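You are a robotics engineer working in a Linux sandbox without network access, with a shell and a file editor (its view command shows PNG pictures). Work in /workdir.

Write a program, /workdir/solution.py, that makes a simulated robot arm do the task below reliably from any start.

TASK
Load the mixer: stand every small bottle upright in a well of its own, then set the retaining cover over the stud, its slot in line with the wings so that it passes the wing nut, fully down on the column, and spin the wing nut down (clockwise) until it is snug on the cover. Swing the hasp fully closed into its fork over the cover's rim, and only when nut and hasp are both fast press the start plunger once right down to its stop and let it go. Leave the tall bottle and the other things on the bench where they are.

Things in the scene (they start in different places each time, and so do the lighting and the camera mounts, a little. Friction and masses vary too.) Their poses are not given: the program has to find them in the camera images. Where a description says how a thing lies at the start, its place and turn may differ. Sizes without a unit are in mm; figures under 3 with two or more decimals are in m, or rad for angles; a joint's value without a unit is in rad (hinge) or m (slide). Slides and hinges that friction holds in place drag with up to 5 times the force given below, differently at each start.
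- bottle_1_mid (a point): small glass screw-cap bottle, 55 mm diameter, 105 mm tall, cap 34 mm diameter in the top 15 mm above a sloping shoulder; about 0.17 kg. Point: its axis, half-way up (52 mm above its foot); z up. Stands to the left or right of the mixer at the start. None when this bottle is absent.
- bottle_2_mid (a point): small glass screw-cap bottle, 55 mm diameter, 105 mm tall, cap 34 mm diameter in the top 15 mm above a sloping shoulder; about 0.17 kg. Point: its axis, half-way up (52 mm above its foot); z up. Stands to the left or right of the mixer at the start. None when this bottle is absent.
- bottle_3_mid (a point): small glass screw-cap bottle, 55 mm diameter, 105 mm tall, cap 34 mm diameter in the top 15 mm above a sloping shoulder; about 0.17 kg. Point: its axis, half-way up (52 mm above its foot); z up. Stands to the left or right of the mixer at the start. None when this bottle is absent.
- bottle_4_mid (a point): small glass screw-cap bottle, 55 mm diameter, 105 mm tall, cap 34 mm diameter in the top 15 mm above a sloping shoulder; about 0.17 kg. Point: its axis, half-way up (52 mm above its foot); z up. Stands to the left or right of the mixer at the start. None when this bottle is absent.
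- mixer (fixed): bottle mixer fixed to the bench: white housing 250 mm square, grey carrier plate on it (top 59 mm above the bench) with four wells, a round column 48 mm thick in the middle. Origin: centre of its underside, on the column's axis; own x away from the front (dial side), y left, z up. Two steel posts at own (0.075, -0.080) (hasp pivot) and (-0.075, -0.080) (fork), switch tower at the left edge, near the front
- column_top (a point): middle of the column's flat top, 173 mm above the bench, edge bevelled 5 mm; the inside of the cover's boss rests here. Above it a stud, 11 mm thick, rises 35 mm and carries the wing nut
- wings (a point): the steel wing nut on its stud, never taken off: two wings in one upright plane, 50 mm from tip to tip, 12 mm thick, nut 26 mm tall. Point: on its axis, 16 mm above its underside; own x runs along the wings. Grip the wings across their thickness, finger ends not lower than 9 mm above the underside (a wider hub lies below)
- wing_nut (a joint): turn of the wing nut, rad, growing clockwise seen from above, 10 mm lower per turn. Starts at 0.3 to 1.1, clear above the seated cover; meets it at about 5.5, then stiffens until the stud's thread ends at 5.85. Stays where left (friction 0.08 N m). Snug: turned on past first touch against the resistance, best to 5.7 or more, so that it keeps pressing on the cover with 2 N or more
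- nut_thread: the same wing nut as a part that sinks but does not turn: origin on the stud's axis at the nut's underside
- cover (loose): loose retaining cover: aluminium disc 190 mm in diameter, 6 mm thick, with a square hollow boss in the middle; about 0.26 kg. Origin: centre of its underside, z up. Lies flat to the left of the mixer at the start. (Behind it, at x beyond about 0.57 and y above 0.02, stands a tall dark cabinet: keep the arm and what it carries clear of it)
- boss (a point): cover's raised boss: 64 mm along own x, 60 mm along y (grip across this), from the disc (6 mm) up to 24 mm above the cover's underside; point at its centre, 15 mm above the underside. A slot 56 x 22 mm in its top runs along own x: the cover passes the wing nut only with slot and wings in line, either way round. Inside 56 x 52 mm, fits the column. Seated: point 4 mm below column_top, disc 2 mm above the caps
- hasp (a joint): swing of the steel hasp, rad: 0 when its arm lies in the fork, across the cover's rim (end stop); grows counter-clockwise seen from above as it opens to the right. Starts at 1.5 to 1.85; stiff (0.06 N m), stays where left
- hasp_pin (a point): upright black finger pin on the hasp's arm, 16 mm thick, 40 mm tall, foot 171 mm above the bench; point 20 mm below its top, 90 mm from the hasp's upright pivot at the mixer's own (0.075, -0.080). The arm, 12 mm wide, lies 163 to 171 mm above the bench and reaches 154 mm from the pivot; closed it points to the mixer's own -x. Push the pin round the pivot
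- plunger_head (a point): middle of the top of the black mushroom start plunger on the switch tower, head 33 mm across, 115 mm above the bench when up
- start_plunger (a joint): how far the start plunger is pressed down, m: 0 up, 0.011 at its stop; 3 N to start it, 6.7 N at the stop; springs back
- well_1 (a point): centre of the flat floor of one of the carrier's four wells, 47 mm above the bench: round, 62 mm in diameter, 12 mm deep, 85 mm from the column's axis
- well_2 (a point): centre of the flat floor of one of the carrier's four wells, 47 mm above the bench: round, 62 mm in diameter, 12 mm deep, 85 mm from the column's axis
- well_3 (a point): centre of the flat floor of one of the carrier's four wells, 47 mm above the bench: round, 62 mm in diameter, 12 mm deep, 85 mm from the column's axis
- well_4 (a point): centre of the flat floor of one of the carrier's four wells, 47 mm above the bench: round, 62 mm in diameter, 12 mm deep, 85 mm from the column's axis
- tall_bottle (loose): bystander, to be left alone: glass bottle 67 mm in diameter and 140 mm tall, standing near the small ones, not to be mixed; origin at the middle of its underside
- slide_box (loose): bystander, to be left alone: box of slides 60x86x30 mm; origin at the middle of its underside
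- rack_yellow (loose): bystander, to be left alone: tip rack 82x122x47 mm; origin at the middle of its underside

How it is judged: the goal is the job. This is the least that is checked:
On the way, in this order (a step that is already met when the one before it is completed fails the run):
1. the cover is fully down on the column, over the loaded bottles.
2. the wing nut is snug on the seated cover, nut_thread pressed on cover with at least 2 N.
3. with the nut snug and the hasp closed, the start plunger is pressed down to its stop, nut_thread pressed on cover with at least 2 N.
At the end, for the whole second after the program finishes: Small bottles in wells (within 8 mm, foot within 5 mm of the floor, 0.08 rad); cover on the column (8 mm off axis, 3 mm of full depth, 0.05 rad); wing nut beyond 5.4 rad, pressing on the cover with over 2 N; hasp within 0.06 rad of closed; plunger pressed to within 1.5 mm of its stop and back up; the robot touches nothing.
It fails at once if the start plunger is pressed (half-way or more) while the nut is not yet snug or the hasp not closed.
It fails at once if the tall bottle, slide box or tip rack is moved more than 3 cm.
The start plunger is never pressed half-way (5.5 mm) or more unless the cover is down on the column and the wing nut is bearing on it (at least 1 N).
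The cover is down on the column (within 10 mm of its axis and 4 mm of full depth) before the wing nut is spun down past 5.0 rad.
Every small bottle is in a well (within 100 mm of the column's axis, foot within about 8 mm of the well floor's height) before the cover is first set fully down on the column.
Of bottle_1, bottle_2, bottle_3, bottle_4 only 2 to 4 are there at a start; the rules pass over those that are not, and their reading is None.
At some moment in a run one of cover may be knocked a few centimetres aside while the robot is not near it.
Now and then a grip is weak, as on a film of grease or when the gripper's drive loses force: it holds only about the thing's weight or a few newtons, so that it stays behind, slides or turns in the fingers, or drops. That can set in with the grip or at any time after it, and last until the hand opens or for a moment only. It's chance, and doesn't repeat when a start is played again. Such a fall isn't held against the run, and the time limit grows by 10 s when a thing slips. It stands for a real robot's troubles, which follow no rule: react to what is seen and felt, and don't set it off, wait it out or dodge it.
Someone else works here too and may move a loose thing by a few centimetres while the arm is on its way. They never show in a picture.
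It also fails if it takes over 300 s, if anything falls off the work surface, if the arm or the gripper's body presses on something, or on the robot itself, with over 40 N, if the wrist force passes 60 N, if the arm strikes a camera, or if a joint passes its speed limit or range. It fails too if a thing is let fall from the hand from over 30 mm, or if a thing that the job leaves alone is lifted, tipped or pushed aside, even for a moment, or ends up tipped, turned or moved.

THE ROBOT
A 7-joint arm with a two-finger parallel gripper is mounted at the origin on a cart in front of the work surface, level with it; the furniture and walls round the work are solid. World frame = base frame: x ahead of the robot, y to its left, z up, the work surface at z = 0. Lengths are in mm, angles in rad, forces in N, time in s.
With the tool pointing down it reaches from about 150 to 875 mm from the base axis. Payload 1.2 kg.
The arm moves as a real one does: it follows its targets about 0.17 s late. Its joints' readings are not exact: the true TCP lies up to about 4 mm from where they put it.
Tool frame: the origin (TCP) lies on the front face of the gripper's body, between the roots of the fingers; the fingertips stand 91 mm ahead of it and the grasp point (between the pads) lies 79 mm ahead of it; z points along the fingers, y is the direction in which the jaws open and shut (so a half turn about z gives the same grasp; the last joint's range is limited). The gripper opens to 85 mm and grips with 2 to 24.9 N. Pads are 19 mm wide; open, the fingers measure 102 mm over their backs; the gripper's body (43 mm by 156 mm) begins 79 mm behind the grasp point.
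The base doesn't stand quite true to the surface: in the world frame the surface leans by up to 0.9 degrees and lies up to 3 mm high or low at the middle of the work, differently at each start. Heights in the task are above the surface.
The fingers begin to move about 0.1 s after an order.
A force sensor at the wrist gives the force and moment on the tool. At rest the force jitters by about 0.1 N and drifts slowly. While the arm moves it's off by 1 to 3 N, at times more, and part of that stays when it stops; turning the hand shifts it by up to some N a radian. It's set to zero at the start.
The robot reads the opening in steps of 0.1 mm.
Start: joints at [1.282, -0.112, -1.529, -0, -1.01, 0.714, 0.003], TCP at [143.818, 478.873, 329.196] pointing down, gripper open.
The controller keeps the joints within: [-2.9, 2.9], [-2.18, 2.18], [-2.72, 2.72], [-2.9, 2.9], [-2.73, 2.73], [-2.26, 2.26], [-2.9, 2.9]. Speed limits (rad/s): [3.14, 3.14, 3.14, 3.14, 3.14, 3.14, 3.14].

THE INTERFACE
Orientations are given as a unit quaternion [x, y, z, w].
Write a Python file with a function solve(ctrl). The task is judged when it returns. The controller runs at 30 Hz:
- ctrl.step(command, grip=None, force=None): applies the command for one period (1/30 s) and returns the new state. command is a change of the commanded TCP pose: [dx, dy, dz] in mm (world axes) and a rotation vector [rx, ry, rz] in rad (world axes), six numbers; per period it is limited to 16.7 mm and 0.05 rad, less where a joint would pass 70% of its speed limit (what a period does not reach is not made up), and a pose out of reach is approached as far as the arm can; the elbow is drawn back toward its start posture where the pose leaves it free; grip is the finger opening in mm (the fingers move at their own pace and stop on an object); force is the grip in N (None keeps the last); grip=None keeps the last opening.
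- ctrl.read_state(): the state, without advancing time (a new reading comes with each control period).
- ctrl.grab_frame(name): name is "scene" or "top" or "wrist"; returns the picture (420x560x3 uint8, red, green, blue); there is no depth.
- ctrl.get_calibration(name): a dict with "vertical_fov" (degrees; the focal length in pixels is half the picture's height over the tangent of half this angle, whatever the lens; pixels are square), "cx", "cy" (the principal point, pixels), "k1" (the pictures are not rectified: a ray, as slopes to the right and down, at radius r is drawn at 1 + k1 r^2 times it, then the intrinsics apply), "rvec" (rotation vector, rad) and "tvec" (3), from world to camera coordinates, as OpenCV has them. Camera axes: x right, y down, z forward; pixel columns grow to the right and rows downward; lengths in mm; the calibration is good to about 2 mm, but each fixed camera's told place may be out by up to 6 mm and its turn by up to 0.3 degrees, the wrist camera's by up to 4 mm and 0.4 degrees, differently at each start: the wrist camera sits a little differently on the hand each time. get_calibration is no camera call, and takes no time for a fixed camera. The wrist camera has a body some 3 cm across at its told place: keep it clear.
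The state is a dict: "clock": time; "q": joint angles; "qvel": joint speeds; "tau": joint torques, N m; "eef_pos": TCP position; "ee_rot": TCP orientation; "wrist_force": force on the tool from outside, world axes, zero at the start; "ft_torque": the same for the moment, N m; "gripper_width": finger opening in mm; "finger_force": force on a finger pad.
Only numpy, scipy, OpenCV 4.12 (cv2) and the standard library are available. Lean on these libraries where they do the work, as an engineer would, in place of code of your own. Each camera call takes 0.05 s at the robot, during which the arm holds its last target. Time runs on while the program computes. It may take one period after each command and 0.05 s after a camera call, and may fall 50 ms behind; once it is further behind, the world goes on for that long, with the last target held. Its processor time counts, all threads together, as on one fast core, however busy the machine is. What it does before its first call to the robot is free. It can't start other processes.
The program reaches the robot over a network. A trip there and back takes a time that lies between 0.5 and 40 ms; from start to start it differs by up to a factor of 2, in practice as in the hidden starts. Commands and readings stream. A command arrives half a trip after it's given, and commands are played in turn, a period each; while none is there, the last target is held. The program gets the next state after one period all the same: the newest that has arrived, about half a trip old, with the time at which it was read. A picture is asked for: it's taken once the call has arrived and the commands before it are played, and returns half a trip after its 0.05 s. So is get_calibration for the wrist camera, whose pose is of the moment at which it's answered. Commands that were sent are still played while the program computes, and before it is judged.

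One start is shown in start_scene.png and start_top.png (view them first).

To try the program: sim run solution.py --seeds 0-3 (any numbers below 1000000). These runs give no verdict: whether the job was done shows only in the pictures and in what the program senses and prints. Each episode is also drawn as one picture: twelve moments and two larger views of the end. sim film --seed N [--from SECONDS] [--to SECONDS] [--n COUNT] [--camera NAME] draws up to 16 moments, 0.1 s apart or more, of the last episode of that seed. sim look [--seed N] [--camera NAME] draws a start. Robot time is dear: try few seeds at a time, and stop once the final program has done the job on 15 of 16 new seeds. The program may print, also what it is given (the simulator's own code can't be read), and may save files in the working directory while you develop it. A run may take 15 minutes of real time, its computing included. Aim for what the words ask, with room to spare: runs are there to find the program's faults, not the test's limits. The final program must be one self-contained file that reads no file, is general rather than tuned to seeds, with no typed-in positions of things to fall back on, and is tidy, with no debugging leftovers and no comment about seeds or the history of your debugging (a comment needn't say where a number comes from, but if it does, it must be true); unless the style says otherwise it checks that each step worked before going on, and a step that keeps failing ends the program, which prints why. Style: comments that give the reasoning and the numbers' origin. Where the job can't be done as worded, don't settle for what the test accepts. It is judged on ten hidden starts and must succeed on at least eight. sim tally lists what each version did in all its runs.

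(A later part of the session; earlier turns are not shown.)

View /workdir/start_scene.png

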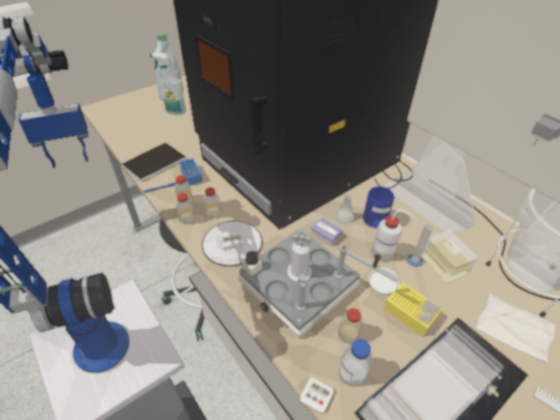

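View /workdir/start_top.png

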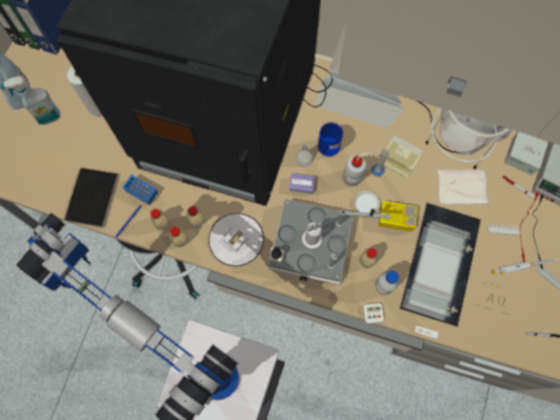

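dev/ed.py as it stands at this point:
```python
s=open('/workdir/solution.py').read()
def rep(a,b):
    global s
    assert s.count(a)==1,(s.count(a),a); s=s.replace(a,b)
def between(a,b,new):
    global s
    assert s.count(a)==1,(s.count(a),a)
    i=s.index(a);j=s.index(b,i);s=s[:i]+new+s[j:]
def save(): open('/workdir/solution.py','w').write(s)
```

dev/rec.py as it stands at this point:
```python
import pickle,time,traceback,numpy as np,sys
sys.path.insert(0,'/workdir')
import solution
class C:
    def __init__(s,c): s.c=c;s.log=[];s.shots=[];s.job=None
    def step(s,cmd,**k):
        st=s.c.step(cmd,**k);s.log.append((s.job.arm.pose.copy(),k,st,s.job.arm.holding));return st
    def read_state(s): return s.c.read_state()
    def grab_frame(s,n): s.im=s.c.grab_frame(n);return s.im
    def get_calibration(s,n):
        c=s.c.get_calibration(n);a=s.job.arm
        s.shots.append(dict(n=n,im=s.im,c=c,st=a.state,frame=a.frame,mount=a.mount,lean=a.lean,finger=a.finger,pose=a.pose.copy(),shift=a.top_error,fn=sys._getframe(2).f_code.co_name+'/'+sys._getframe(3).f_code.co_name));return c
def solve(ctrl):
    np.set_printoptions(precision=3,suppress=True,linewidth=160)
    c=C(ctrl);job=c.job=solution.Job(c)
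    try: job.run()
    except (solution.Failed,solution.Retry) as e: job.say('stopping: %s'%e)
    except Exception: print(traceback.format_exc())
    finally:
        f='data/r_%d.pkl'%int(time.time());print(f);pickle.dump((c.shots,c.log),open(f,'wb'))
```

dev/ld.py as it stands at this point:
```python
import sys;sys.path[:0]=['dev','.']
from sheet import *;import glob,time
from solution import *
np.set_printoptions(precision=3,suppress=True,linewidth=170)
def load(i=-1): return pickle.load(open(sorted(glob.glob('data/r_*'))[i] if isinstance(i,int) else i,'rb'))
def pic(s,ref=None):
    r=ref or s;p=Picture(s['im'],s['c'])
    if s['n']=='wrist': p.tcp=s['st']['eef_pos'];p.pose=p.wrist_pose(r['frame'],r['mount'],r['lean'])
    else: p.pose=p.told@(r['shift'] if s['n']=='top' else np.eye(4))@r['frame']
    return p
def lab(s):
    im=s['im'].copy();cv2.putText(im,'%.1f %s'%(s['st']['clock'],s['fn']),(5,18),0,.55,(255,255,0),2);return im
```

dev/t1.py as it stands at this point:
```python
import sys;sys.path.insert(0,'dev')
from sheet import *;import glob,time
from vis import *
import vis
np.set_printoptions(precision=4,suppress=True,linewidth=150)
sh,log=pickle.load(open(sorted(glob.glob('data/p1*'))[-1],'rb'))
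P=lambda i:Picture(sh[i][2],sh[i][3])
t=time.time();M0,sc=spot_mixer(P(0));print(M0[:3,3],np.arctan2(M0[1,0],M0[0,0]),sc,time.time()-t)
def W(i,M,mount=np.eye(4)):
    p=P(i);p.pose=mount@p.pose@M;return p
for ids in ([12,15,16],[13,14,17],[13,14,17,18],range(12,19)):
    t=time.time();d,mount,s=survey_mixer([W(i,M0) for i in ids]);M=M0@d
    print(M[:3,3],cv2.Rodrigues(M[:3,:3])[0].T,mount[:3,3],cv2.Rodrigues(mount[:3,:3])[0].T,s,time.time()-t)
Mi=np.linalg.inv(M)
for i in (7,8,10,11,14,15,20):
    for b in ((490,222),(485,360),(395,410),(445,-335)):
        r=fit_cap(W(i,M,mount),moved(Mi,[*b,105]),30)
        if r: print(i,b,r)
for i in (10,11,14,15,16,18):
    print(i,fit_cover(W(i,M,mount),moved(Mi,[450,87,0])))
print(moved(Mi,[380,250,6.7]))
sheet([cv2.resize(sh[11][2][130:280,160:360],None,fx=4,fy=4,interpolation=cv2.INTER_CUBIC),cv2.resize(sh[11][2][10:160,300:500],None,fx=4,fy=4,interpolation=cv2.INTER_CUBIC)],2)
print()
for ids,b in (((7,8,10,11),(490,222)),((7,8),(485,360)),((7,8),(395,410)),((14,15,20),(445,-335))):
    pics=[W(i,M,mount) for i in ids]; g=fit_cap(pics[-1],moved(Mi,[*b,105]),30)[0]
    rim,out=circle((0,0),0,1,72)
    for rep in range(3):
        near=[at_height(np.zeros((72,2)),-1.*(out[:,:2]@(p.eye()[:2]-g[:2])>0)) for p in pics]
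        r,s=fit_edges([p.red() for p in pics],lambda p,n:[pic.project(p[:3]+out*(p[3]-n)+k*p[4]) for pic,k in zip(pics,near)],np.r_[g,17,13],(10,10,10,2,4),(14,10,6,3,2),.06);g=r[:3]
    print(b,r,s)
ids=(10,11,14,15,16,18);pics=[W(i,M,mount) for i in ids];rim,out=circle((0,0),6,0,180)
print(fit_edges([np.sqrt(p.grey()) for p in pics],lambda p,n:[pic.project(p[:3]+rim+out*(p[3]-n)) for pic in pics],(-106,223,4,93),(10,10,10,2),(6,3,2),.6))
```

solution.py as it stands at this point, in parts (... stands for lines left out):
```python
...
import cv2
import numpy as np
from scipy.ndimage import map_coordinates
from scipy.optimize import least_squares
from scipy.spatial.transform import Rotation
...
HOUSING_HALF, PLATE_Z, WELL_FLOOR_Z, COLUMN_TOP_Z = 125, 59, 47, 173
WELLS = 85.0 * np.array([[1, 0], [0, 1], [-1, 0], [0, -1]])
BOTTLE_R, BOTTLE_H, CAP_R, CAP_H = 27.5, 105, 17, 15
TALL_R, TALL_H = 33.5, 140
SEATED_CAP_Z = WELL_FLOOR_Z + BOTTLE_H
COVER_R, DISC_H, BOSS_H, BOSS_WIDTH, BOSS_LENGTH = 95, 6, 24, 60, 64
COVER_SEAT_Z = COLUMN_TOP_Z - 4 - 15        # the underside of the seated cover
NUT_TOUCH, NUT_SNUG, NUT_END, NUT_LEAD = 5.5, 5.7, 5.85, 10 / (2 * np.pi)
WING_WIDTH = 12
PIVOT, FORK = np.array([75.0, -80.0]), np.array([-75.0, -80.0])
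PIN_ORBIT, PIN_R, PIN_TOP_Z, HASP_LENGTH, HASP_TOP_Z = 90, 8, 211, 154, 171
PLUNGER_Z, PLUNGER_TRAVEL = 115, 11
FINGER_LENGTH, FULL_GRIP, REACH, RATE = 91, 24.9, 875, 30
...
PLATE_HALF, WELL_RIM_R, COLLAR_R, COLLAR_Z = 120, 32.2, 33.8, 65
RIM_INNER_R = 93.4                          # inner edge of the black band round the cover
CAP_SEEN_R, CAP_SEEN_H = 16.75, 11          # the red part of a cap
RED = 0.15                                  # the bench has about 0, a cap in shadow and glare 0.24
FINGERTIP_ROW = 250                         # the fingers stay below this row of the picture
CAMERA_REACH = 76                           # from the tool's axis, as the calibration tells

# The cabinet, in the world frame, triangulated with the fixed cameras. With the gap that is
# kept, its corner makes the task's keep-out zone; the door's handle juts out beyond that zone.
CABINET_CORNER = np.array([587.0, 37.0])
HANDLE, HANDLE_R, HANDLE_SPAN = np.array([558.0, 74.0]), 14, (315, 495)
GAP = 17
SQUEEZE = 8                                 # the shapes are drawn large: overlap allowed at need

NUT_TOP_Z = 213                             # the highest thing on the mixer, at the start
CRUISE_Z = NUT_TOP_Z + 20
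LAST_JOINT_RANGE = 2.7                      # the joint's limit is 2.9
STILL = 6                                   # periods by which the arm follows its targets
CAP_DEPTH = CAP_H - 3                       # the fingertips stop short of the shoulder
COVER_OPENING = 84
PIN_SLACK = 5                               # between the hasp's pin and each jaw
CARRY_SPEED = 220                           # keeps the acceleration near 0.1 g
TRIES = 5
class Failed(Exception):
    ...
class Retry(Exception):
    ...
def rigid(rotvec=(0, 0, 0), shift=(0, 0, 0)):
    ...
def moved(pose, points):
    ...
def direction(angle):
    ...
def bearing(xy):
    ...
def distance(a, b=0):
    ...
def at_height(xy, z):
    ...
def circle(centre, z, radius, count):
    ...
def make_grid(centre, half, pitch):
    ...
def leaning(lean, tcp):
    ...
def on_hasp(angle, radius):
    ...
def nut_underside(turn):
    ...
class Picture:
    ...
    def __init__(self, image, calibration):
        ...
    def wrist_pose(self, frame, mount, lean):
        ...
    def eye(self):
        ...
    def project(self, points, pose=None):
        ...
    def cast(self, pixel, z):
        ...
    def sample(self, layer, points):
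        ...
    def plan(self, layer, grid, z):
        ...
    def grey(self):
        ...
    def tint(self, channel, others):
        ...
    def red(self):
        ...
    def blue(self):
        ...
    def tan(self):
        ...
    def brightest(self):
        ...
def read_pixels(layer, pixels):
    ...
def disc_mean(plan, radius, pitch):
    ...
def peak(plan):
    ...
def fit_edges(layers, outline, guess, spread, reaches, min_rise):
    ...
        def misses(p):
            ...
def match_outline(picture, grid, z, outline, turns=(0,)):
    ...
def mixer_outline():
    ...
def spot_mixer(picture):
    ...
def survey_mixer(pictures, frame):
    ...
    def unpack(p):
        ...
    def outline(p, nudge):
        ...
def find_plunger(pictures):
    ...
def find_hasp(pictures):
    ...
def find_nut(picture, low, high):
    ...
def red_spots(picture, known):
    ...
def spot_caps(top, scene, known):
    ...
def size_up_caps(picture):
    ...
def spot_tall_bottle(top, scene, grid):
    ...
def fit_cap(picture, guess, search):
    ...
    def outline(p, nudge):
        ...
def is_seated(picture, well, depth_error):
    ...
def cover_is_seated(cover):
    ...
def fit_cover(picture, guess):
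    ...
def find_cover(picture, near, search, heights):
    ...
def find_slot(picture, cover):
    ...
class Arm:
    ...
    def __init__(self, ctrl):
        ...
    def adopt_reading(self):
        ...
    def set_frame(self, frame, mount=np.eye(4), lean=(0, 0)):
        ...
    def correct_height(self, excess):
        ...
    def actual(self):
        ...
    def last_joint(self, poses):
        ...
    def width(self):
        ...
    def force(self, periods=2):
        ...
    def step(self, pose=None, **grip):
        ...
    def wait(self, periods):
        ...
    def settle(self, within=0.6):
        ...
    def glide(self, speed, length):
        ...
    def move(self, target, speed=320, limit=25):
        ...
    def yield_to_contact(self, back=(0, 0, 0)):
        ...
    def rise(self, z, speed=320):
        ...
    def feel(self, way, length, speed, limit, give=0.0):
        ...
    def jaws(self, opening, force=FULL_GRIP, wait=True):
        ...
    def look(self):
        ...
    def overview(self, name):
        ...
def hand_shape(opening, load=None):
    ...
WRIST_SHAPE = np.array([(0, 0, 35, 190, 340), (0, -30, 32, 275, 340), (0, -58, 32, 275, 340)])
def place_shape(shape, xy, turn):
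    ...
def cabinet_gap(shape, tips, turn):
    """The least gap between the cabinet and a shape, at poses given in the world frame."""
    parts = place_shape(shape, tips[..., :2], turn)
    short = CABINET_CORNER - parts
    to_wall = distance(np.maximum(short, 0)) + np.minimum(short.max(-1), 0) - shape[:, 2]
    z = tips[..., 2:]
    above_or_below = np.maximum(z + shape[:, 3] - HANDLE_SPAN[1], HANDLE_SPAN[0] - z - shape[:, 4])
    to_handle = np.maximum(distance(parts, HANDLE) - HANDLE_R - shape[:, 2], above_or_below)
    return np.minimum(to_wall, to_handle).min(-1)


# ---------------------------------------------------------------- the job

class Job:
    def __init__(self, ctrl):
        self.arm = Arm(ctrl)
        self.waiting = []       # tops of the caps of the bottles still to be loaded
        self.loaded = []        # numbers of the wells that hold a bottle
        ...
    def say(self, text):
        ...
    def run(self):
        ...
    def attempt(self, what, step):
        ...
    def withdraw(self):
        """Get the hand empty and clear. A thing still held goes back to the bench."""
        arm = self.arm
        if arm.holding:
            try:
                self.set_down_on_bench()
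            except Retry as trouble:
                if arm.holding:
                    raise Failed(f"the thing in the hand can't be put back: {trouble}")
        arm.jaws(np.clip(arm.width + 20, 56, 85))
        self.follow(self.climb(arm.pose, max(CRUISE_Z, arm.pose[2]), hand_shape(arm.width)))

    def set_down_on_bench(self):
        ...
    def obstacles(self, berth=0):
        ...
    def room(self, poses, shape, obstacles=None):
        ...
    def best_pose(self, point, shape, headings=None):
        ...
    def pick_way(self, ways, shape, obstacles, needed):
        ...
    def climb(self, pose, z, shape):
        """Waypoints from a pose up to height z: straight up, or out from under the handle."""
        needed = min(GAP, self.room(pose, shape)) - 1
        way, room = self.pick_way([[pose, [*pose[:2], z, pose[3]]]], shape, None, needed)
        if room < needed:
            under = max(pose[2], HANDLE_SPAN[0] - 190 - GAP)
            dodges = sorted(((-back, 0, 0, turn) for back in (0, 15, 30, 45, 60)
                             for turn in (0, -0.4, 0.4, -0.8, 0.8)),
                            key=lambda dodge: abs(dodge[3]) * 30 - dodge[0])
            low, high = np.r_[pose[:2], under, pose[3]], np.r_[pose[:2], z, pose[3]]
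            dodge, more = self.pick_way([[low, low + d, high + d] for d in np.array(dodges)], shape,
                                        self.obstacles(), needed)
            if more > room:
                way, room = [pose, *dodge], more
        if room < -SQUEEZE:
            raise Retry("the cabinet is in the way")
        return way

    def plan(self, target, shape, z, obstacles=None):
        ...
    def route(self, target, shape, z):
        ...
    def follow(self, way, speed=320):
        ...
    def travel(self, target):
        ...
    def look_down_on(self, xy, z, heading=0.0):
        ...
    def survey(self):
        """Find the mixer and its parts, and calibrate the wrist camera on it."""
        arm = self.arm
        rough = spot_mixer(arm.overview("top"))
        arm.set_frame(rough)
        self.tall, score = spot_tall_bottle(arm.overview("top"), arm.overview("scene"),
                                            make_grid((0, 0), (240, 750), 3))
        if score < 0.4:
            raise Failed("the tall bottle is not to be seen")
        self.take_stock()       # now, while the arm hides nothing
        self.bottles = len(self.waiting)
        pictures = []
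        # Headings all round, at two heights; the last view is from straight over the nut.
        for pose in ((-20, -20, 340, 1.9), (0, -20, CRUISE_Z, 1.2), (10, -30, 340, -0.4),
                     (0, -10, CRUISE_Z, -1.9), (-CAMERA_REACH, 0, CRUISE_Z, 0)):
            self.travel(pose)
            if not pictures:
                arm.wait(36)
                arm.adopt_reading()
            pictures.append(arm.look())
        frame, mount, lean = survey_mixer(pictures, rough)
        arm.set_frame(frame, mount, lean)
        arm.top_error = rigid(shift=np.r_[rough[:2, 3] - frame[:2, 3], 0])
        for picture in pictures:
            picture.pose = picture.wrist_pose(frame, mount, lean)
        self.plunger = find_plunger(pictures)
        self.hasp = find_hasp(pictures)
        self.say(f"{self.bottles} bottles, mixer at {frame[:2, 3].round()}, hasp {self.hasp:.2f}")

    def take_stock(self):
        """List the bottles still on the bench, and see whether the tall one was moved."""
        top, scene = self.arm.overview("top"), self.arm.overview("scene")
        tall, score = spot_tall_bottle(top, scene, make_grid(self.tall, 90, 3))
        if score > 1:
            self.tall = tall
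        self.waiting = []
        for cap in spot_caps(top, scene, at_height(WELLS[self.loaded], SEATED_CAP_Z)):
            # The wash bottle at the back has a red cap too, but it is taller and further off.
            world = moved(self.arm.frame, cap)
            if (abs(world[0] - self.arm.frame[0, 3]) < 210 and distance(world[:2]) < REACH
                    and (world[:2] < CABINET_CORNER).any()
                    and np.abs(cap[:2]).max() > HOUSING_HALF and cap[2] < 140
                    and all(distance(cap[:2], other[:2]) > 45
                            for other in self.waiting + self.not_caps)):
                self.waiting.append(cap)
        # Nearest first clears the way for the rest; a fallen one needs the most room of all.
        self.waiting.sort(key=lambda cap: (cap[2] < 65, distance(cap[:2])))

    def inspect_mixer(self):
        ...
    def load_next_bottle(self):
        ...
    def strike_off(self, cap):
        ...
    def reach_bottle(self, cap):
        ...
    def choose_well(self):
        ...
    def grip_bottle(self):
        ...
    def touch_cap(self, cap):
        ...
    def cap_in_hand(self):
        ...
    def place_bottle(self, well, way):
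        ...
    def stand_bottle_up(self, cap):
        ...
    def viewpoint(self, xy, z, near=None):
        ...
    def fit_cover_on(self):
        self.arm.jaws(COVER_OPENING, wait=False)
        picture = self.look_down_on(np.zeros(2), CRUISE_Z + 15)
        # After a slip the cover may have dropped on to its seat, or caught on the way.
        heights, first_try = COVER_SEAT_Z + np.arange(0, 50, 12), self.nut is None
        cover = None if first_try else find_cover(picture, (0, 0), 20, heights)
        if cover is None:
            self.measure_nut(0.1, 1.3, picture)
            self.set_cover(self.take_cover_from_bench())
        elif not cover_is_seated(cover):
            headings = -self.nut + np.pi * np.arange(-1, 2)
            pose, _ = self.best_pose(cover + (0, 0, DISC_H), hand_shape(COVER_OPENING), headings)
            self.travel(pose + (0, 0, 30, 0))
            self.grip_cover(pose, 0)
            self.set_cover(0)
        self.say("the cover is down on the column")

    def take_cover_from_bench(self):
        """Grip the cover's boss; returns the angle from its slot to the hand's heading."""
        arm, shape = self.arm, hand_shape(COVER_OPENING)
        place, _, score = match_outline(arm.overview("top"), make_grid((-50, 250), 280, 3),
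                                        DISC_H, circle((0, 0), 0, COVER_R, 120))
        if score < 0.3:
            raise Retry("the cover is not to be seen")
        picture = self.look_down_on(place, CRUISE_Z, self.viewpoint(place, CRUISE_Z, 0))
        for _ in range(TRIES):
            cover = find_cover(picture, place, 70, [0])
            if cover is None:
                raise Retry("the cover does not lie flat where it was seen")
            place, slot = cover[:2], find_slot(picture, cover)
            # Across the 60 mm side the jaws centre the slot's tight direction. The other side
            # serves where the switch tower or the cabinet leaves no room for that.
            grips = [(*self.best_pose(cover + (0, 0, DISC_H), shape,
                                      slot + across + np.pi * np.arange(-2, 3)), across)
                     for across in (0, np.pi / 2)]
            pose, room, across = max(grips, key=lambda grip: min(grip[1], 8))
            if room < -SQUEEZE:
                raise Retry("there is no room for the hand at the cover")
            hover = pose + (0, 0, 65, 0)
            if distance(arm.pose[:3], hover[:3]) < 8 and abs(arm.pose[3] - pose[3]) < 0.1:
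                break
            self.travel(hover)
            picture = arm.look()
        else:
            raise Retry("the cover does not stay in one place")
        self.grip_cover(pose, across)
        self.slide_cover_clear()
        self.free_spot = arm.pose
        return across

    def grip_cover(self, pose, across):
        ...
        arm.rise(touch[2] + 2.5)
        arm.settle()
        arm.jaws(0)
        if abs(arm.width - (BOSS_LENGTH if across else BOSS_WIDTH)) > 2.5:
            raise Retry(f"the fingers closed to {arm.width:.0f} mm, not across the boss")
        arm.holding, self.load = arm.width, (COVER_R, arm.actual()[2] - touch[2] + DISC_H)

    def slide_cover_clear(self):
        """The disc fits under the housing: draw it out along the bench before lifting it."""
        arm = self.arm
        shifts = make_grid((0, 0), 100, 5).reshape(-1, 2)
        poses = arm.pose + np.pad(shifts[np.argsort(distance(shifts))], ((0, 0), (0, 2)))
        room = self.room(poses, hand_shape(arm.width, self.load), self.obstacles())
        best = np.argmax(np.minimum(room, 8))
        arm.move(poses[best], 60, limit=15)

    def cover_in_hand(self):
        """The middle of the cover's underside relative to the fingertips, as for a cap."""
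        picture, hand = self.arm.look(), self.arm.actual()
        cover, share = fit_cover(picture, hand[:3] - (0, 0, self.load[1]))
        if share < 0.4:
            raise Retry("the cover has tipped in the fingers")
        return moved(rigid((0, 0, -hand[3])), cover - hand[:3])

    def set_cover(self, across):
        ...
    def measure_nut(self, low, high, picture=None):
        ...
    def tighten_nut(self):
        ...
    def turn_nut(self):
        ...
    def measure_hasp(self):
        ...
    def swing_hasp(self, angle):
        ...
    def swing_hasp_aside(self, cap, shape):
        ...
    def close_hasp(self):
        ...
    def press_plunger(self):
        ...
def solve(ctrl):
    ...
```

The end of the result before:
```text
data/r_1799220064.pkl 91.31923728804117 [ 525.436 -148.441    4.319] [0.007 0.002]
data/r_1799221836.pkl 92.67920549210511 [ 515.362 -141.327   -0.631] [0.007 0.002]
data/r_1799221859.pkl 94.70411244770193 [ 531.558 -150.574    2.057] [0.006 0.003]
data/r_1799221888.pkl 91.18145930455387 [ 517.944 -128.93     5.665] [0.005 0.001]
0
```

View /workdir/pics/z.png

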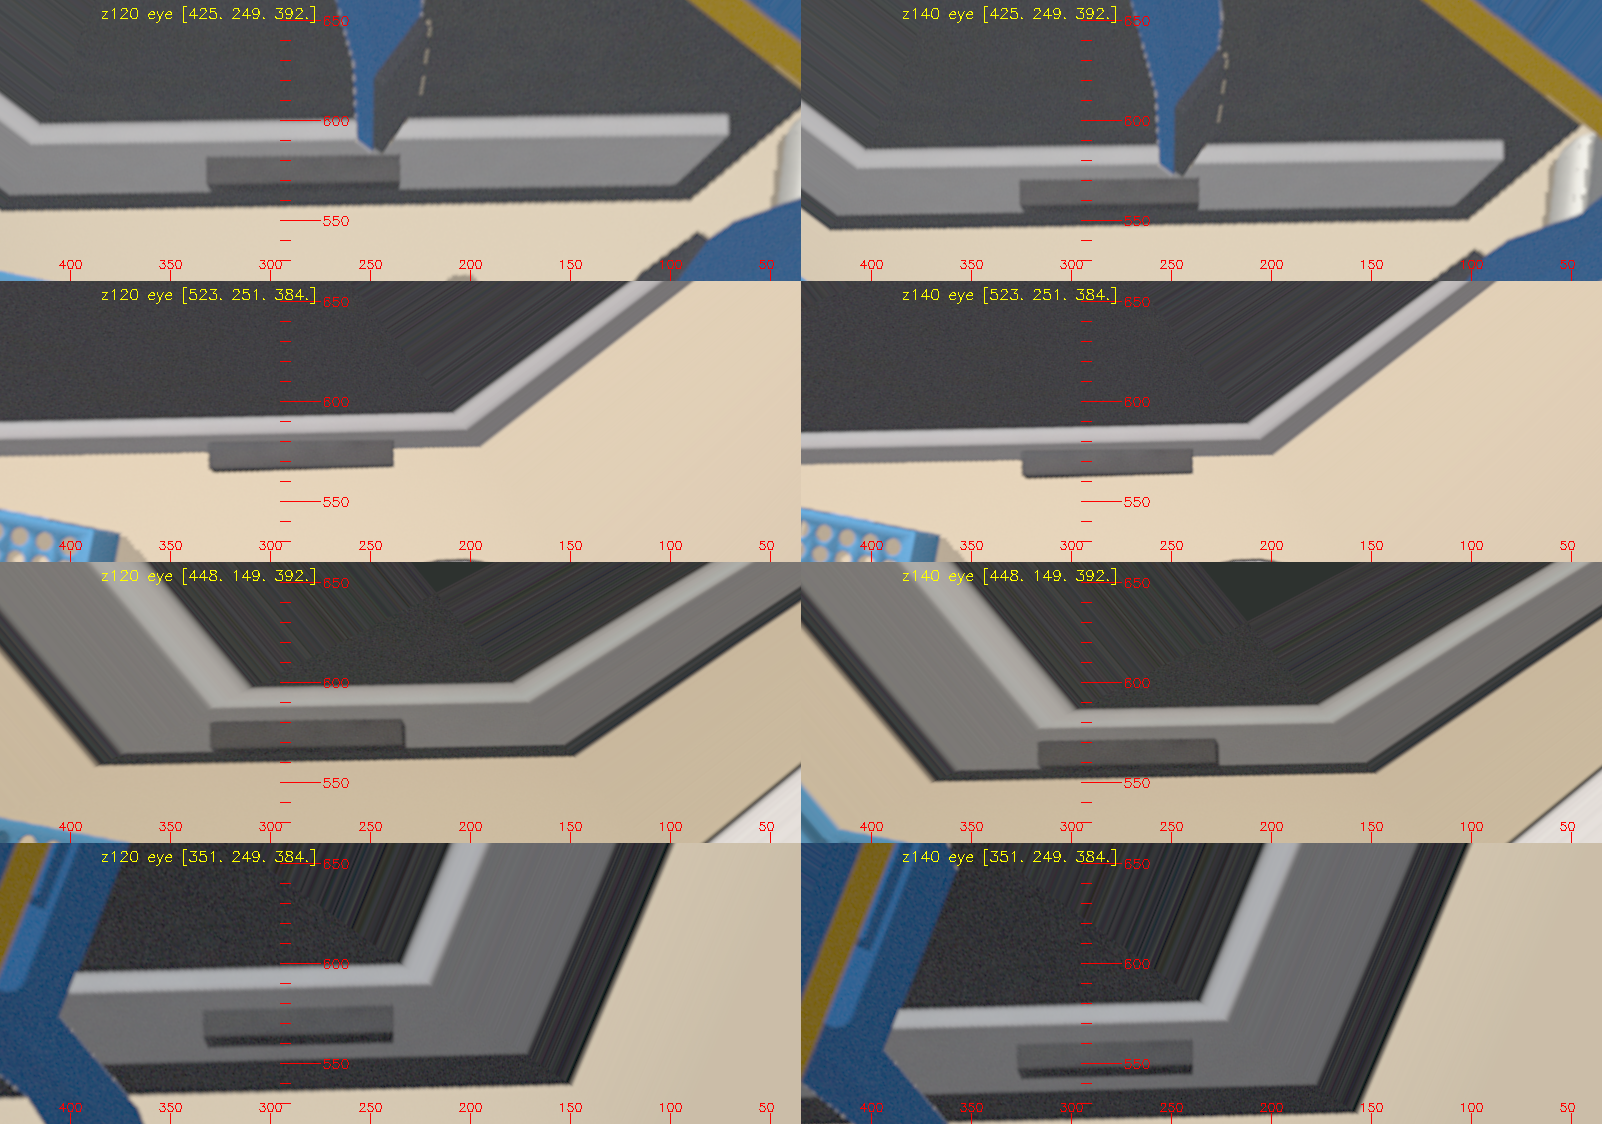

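```bash
cd /workdir/dev && python3 - <<'EOF'
import ed
ed.between("# The cabinet, in the world frame","GAP = 17",'''# The cabinet in the world frame, triangulated from pictures: boxes that reach back from a front
# face, as (front x, least y, greatest y, bottom, top). The door's handle juts out beyond the
# task's keep-out zone. The drawer and its pull count from the bench up: a thing that lies under
# them must be drawn out before it is lifted.
CABINET = np.array([(591, 37, 600, 0, 900),         # body
                    (581, 70, 600, 0, 132),         # drawer
                    (565, 232, 335, 0, 122),        # drawer's pull
                    (544, 60, 88, 315, 495)], float)    # door's handle
''')
ed.between("    short = CABINET_CORNER - parts","# ---------------------------------------------------------------- the job",'''    x, y, z, least = parts[..., 0], parts[..., 1], tips[..., 2:], np.inf
    for front, right, left, bottom, top in CABINET:
        before, beside = front - x, np.maximum(right - y, y - left)
        level = np.where((before > 0) & (beside > 0), np.hypot(before, beside),
                         np.maximum(before, beside)) - shape[:, 2]
        upright = np.maximum(z + shape[:, 3] - top, bottom - z - shape[:, 4])
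        least = np.minimum(least, np.maximum(level, upright).min(-1))
    return least


''')
ed.rep("HANDLE_SPAN[0] - 190 - GAP","CABINET[-1, 3] - 190 - GAP")
ed.rep("(world[:2] < CABINET_CORNER).any()","(world[:2] < CABINET[0, :2]).any()")
ed.save()
EOF
cd /workdir; grep -n "HANDLE\|CABINET" solution.py; cat > dev/probe.py <<'EOF'
import sys;sys.path[:0]=['/workdir','/workdir/dev']
import rec,solution,numpy as np
def run(self):
    self.survey();a=self.arm;F=np.linalg.inv(a.frame);yaw=solution.bearing(a.frame[:2,0])
    for x,y,z,h in ((420,-40,420,1.57),(420,120,420,1.57),(370,60,300,1.57)):
        self.travel([*solution.moved(F,(x,y,z)),h-yaw]);a.look()
    g=self.grip_cover
    def gc(pose,across):
        print('grip',solution.moved(a.frame,pose[:3]),pose[3]+yaw,across,self.room(pose,solution.hand_shape(84)));g(pose,across)
    self.grip_cover=gc
    self.attempt('cover',self.fit_cover_on)
solution.Job.run=run
solution.TRIES=3
solve=rec.solve
EOF
cat dev/mc.py; sim run dev/probe.py --seeds 100
```

```text
42:CABINET = np.array([(591, 37, 600, 0, 900),         # body
673:    for front, right, left, bottom, top in CABINET:
807:            under = max(pose[2], CABINET[-1, 3] - 190 - GAP)
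903:                    and (world[:2] < CABINET[0, :2]).any()
import sys;sys.path.insert(0,'.')
from solution import *
import collections,time
np.set_printoptions(precision=1,suppress=True,linewidth=170)
rg=np.random.default_rng(int(sys.argv[1]));U=rg.uniform
class Ctl:
    def read_state(s): return dict(wrist_force=np.zeros(3),eef_pos=np.array([143.8,478.9,329.]),ee_rot=[-0.598,0.8016,0,0],gripper_width=60,clock=0)
def job():
    j=Job(Ctl());a=j.arm;a.set_frame(rigid((0,0,U(-.14,.14)),(U(510,540),U(-160,-110),0)))
    j.minroom=99
    def mv(t,*k,**kk):
        P=a.pose+np.linspace(0,1,30)[:,None]*(np.array(t)-a.pose);j.minroom=min(j.minroom,j.room(P,j.shape).min());a.pose=np.array(t,float)
    a.move=mv;a.look=lambda:None;j.shape=hand_shape(76)
    j.plunger=np.array([-84,101.]);j.hasp=U(1.5,1.85);j.nut=U(.3,1.1);a.pose=np.array([-76,0,233.,0]);j.inv=np.linalg.inv(a.frame);return j
res=collections.Counter()
for it in range(150):
    j=job();a=j.arm;j.tall=np.array([0,-290.]);j.loaded=[1,3]
    k=U(0,50)*direction(U(0,6.3));w=np.array([U(430,470),U(80,170)])+k;w[0]=min(w[0],500)
    c=moved(j.inv,[*w,0]);c[1]=max(c[1],168);slot=U(-.9,.9);st='view'
    try:
        j.look_down_on(c[:2],CRUISE_Z,j.viewpoint(c[:2],CRUISE_Z,0));st='grip'
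        grips=[(*j.best_pose(c+(0,0,6),hand_shape(84),slot+ac+np.pi*np.arange(-2,3)),ac) for ac in (0,np.pi/2)]
        pose,room,ac=max(grips,key=lambda g:min(g[1],8))
        if room<-8: raise Retry('no room %d'%room)
        st='hover';j.travel(pose+(0,0,65,0));a.move(pose+(0,0,3,0));j.load=(95,9);st='slide';j.slide_cover_clear()
        j.shape=sh=hand_shape(60,j.load);z=236;st='carry'
        p,_=j.best_pose((0,0,z),sh,ac-j.nut+np.pi*np.arange(-1,2));j.follow(j.route(p,sh,z));res['cover ok']+=1
        if j.minroom<4: print('tight',w,round(slot,1),round(j.minroom))
    except Retry as e: res['cover '+st]+=1;print(st,e,w,c,round(slot,2))
print(res)
for it in range(40):
    j=job();a=j.arm;n=rg.integers(2,5);pts=[]
    while len(pts)<n+1:
        left=rg.random()<.55;w=np.array([U(385,525),U(200,480)] if left else [U(420,610),U(-440,-320)])
        if all(distance(w,q)>80 for q in pts) and (len(pts)<3 or sum((q[1]>0)==left for q in pts)<3): pts.append(w)
    P=[moved(j.inv,[*w,105]) for w in pts];j.tall=P[0][:2];j.waiting=sorted(P[1:],key=lambda c:distance(c[:2]))
    def sw(an): j.hasp=an;res['swing']+=1
    j.swing_hasp=sw;a.jaws=lambda *k,**kk:None;j.say=lambda t:None
    while j.waiting:
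        cap=j.waiting.pop(0);j.minroom=99;j.shape=hand_shape(76);st='pose'
        try:
            j.swing_hasp_aside(cap,hand_shape(56));pose,room=j.best_pose(cap-(0,0,12),hand_shape(56))
            if room<-3: raise Retry('no room %d'%room)
            st='travel';j.travel([*pose[:2],233,pose[3]]);j.travel([*pose[:2],130,pose[3]]);a.move(pose);j.load=(27.5,93);st='well'
            t=time.process_time();well,way=j.choose_well();t=time.process_time()-t;j.follow(way);j.loaded.append(well);a.move(a.pose+(0,0,11,0))
            res['bottle z%d'%max(p[2] for p in way)]+=1;res['slow']+=t>1.5
            if j.minroom<5: print('tight',moved(a.frame,cap),round(j.minroom))
        except Retry as e: res['bottle '+st]+=1;print(st,e,moved(a.frame,cap),j.loaded,j.tall,round(j.hasp,2))
print(res)
seed 100: ran (46.5 s, 1.52 s of it while the program computed)
  peaks (forces smoothed over 0.04 s; joint_speed as a share of its limit): {'wrist_N': 1.57, 'joint_speed': 0.42}; upsets: ['cover knocked at 20.6 s']
  printed:
      16.9 s  2 bottles, mixer at [ 530. -138.], hasp 1.71
      31.8 s  cover: there is no room for the hand at the cover
      38.3 s  cover: there is no room for the hand at the cover
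      44.8 s  cover: there is no room for the hand at the cover
      45.2 s  stopping: cover failed 3 times; last: there is no room for the hand at the cover
    data/r_1799222909.pkl
seed 100 drawn, picture: /workdir/pics/film_24_100.png
1 run
```

```bash
cd /workdir && cat > dev/c3.py <<'EOF'
from ld import *
sh,log=load()
ims=[]
for s in sh:
    if s['n']!='wrist' or s['st']['clock']<17: continue
    p=pic(s)
    if 'take_cover' in s['fn']:
        c=find_cover(p,p.eye()[:2],70,[0]);print(s['fn'],c,moved(s['frame'],c),find_slot(p,c),bearing(s['frame'][:2,0]));C=c;S=find_slot(p,c);ref=s
    p.pose=p.pose@np.linalg.inv(s['frame'])
    im=np.ascontiguousarray(np.clip(255*(s['im']/255.)**0.45,0,255).astype(np.uint8))
    for f,a,b,z0,z1 in CABINET[1:]:
        for z in (z0,z1):
            P=np.array([[592,a,z],[f,a,z],[f,b,z],[592,b,z]]);P=(P[:-1,None]+np.linspace(0,1,12)[:,None]*np.diff(P,axis=0)[:,None]).reshape(-1,3)
            cc=moved(p.pose,P)
            for q in p.project(P[(cc[:,2]>10)&(distance(cc[:,:2])<1.2*cc[:,2])]): cv2.circle(im,tuple(q.astype(int)),1,(255,0,0),-1)
    cv2.putText(im,'eye %s'%(p.eye().round()),(5,18),0,.6,(255,0,0),2);ims.append(im)
sheet(ims[:6],3)
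class Ctl:
    def read_state(s): return ref['st']
j=Job(Ctl());j.arm.set_frame(ref['frame']);j.plunger=np.array([-84,101.]);j.hasp=1.7;j.tall=np.array([0,500.])
for ac in (0,np.pi/2):
    for h in S+ac+np.pi*np.arange(-2,2):
        P=np.r_[C[:2],6,h];print(round(ac,1),round(h,2),j.room(P,hand_shape(84)),j.room(P,hand_shape(84),j.obstacles()),j.arm.last_joint(P))
EOF
python3 dev/c3.py
```

View /workdir/pics/z.png

```text
look_down_on/take_cover_from_bench [-52.468 345.079  -4.198] [514.5   210.214  -1.383] 2.6507409 -0.10677364963010376
look_down_on/take_cover_from_bench [-52.49  345.073  -4.152] [514.478 210.209  -1.337] 2.6539977 -0.10677364963010376
look_down_on/take_cover_from_bench [-52.459 345.092  -4.139] [514.511 210.225  -1.324] 2.6524727 -0.10677364963010376
0 -3.63 -inf -inf 4.125355077786097
0 -0.49 -10.644218866170263 -10.644218866170263 0.9837624241963033
0 2.65 -10.644218866170263 -10.644218866170263 -2.1578302293934897
0 5.79 -inf -inf -5.299422882983283
1.6 -2.06 -10.361744203470607 -10.361744203470607 2.5545588264890995
1.6 1.08 -10.361744203470607 -10.361744203470607 -0.5870338271006937
1.6 4.22 -inf -inf -3.7286264806904867
1.6 7.36 -inf -inf -6.87021913428028
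```

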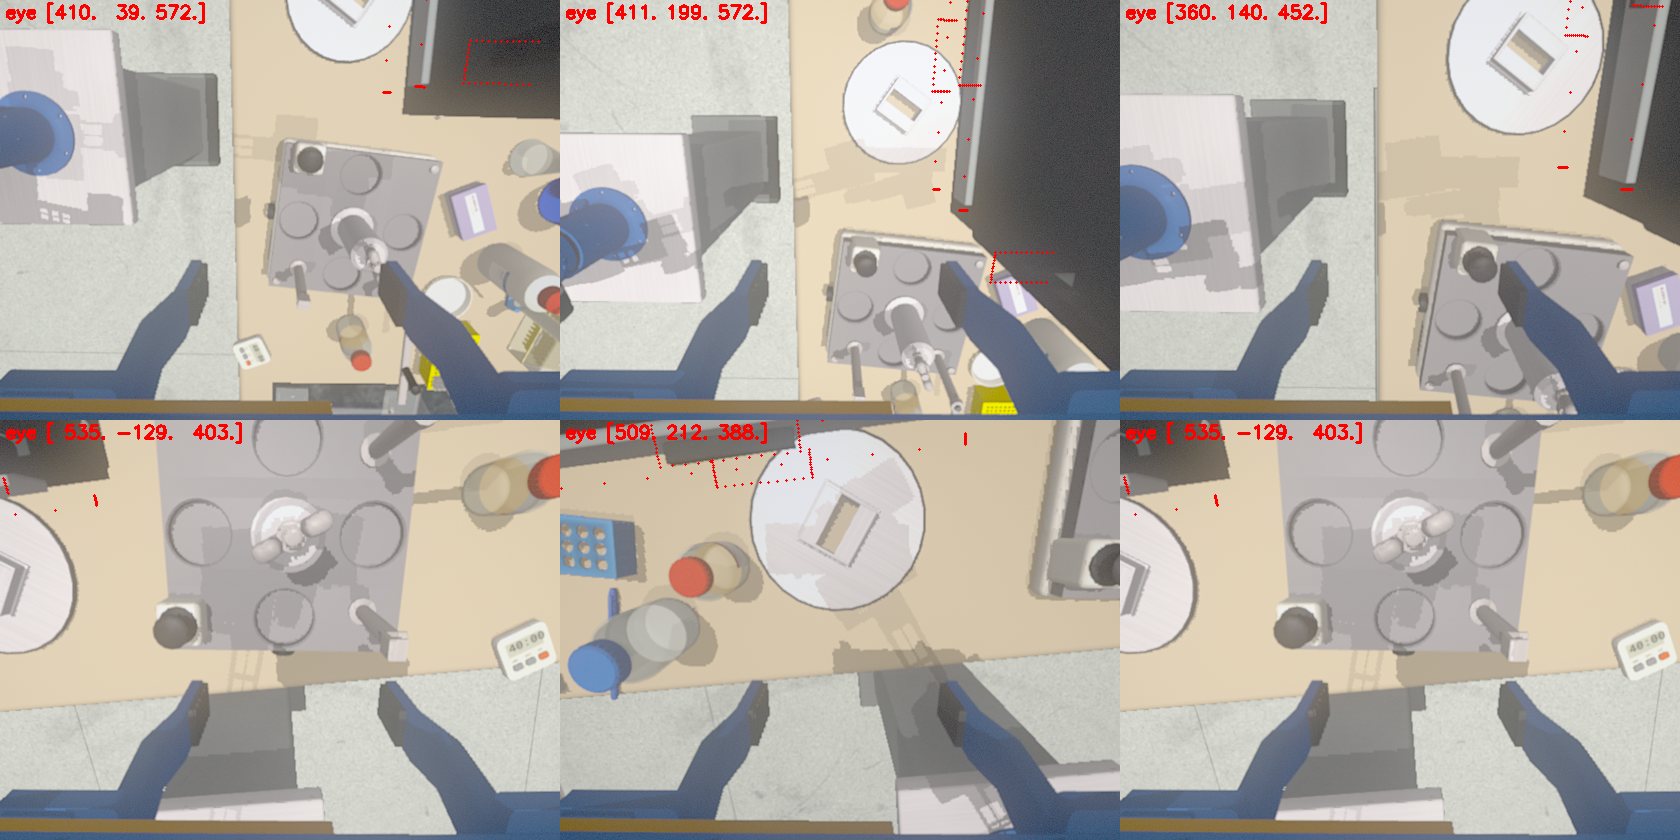

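```bash
cd /workdir && cat > dev/c4.py <<'EOF'
from ld import *
sh,log=load()
ims=[]
def ov(p,im,sc,o):
    f,a,b,z0,z1=CABINET[-1]
    for z in (z0,z1):
        P=np.array([[592,a,z],[f,a,z],[f,b,z],[592,b,z]]);P=(P[:-1,None]+np.linspace(0,1,8)[:,None]*np.diff(P,axis=0)[:,None]).reshape(-1,3)
        cc=moved(p.pose,P)
        for q in p.project(P[(cc[:,2]>10)&(distance(cc[:,:2])<1.3*cc[:,2])]): cv2.circle(im,tuple(((q-o+.5)*sc).astype(int)),2,(255,0,0),-1)
W=[s for s in sh if s['n']=='wrist' and s['st']['clock']>17][:3]
for s in W+[s for s in sh if s['n']=='top'][:1]+[s for s in sh if s['n']=='scene'][:1]:
    p=pic(s);p.pose=p.pose@np.linalg.inv(s['frame'])
    if s['n']=='wrist': o=np.array([280,30]);n=280
    else: n=100;o=(p.project([560,74,400])-50).astype(int)
    im=cv2.GaussianBlur(s['im'],(0,0),.7)[max(o[1],0):o[1]+n,o[0]:o[0]+n];o[1]=max(o[1],0);im=np.pad(im,((0,n-im.shape[0]),(0,n-im.shape[1]),(0,0)))
    im=cv2.resize(np.clip(im*4.,0,255).astype(np.uint8),(560,560),interpolation=cv2.INTER_CUBIC);ov(p,im,560/n,o)
    ims.append(im)
sheet(ims,3)
EOF
python3 dev/c4.py
```

View /workdir/pics/z.png

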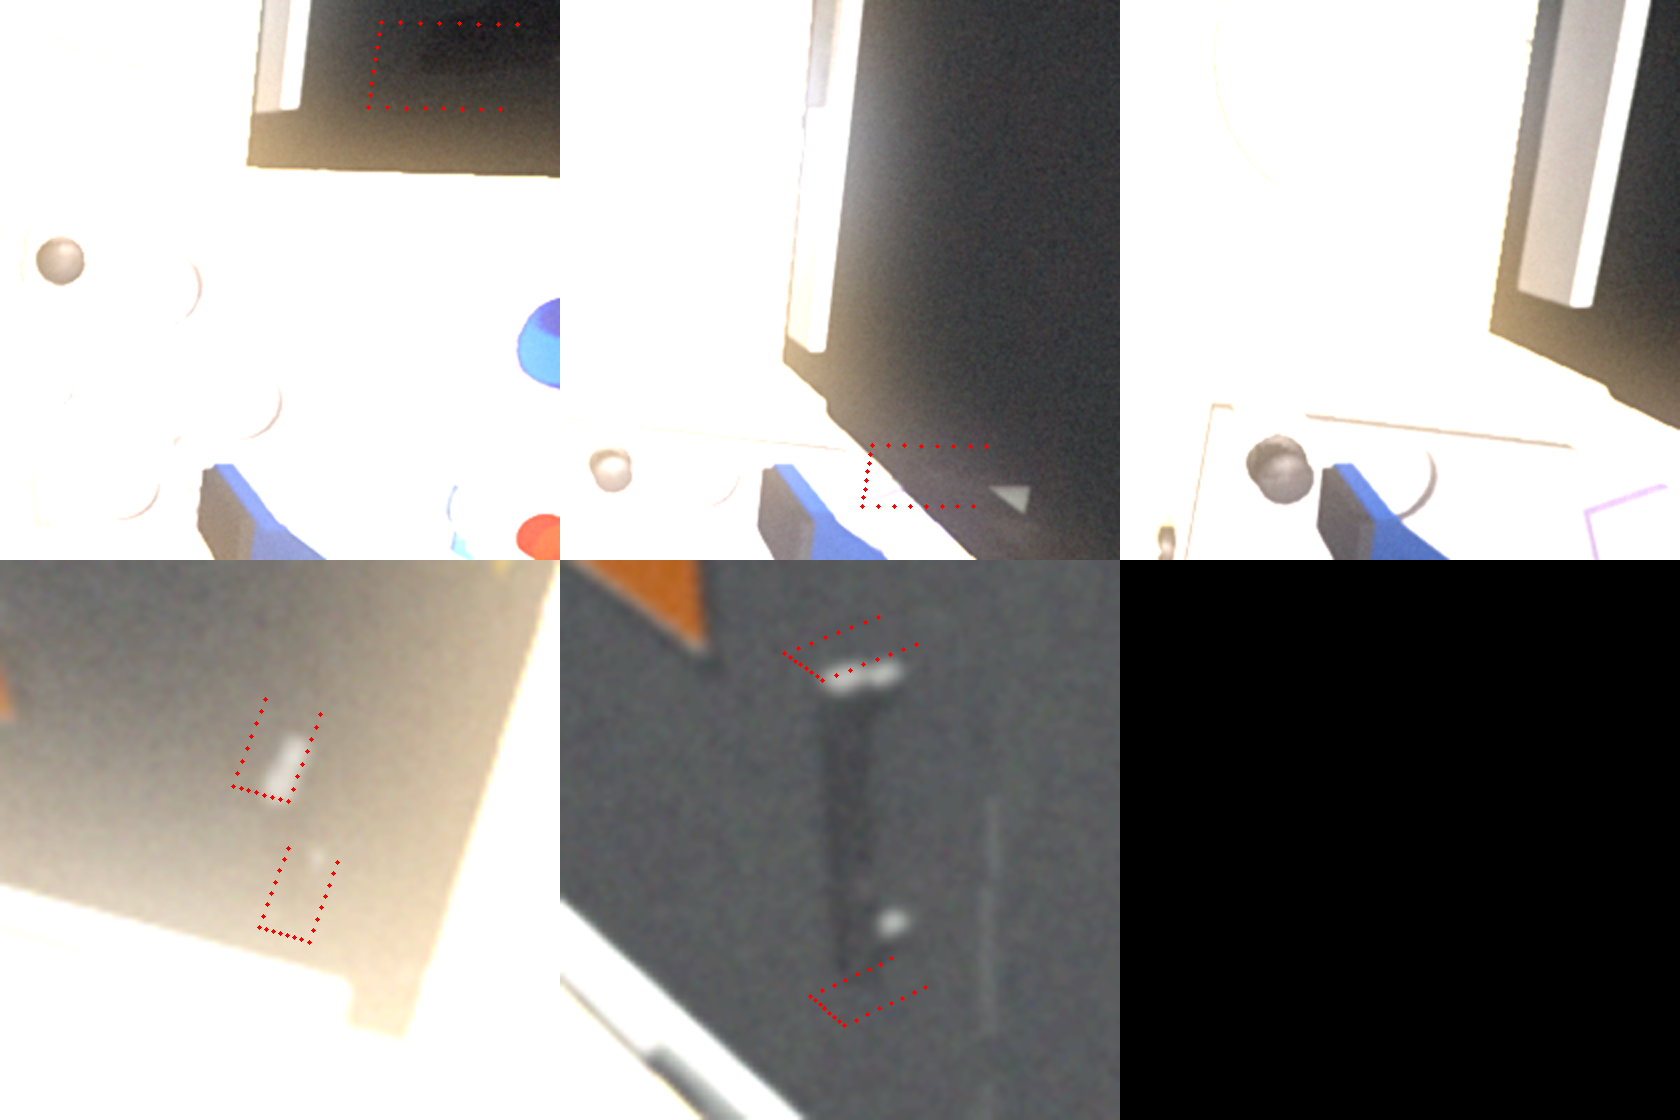

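```bash
cd /workdir/dev && python3 - <<'EOF'
import ed
ed.rep("(544, 60, 88, 315, 495)], float)    # door's handle","(548, 60, 86, 318, 495)], float)    # door's handle")
ed.rep("""        arm, shape = self.arm, hand_shape(COVER_OPENING)
        place, _, score""","""        arm = self.arm
        place, _, score""")
ed.between("            place, slot = cover[:2], find_slot(picture, cover)","            hover = pose","""            place = cover[:2]
            pose, across, offset = self.choose_cover_grip(cover, find_slot(picture, cover))
""")
ed.rep("""        self.slide_cover_clear()
        self.free_spot = arm.pose
        return across
""",'''        self.slide_cover_clear(offset)
        if offset.any():
            arm.holding = None
            raise Retry("the cover had to be drawn into the open first")
        self.free_spot = arm.pose
        return across

    def choose_cover_grip(self, cover, slot):
        """The hand's pose at the boss, its angle to the slot, and how far off centre it is.

        Across the 60 mm side the jaws centre the slot's tight direction. The other side serves
        where the switch tower or the cabinet leaves no room for that. If neither has room, a
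        grip at one end of the boss, with two thirds of each pad on it, will do for dragging.
        """
        grips = []
        for along in (0, 27, -27):
            for across in (0, np.pi / 2):
                offset = at_height(along * direction(slot + across), 0)
                pose, room = self.best_pose(cover + offset + (0, 0, DISC_H),
                                            hand_shape(COVER_OPENING),
                                            slot + across + np.pi * np.arange(-2, 3))
                grips.append((min(room, 4) if along else min(room, 10), pose, across, offset))
        room, *grip = max(grips, key=lambda grip: grip[0])
        if room < -SQUEEZE:
            raise Retry("there is no room for the hand at the cover")
        return grip
''')
ed.between("    def slide_cover_clear(self):","    def cover_in_hand",'''    def slide_cover_clear(self, offset):
        """The disc fits under housing and cabinet: draw it out along the bench before lifting."""
        arm = self.arm
        shifts = make_grid((0, 0), 100, 5).reshape(-1, 2)
        poses = arm.pose + np.pad(shifts[np.argsort(distance(shifts))], ((0, 0), (0, 2)))
        room = self.room(poses - np.r_[offset, 0], hand_shape(arm.width, self.load),
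                         self.obstacles())
        arm.move(poses[np.argmax(np.minimum(room, 10))], 60, limit=15)

''')
ed.save()
s=open('mc.py').read()
s=s.replace("k=U(0,50)*direction(U(0,6.3));w=np.array([U(430,470),U(80,170)])+k;w[0]=min(w[0],500)","k=U(20,55)*direction(U(0,6.3));w=np.array([U(430,480),U(80,220)])+k")
i=s.index("        grips=[");j=s.index("        j.shape=sh=")
s=s[:i]+"""        for rep in range(3):
            pose,ac,off=j.choose_cover_grip(c,slot)
            st='hover';j.travel(pose+(0,0,65,0));a.move(pose+(0,0,3,0));j.load=(95,9);st='slide';j.slide_cover_clear(off)
            if not off.any(): break
            res['drag%d'%rep]+=1;c=np.r_[a.pose[:2]-off[:2],0];j.follow(j.climb(a.pose,233,hand_shape(80)));j.look_down_on(c[:2],CRUISE_Z,j.viewpoint(c[:2],CRUISE_Z,0))
"""+s[j:]
s=s.replace("range(150)","range(300)").replace("range(40)","range(60)")
open('mc.py','w').write(s)
EOF
cd /workdir; python3 dev/mc.py 1
```

```text
tight [531.7  75.6] 0.6 -6
grip there is no room for the hand at the cover [513.2  70.3] [-19.  182.9   0. ] 0.11
tight [459.1  65.1] 0.7 0
tight [519.6 141.7] 0.3 3
tight [524.3 109.5] 0.4 2
tight [527.4 109.8] 0.1 -7
Counter({'cover ok': 299, 'drag0': 35, 'cover grip': 1})
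tight [523.3 366.1 105. ] 2
pose no room -6 [524.5 450.5 105. ] [3, 2] [-93.8 470.4] 1.64
tight [524.9 357.4 105. ] 1
tight [520.6 440.6 105. ] 1
Counter({'cover ok': 299, 'bottle z166': 54, 'bottle z222': 53, 'drag0': 35, 'bottle z292': 32, 'bottle z259': 32, 'swing': 17, 'bottle z320': 12, 'cover grip': 1, 'bottle pose': 1, 'slow': 0})
```

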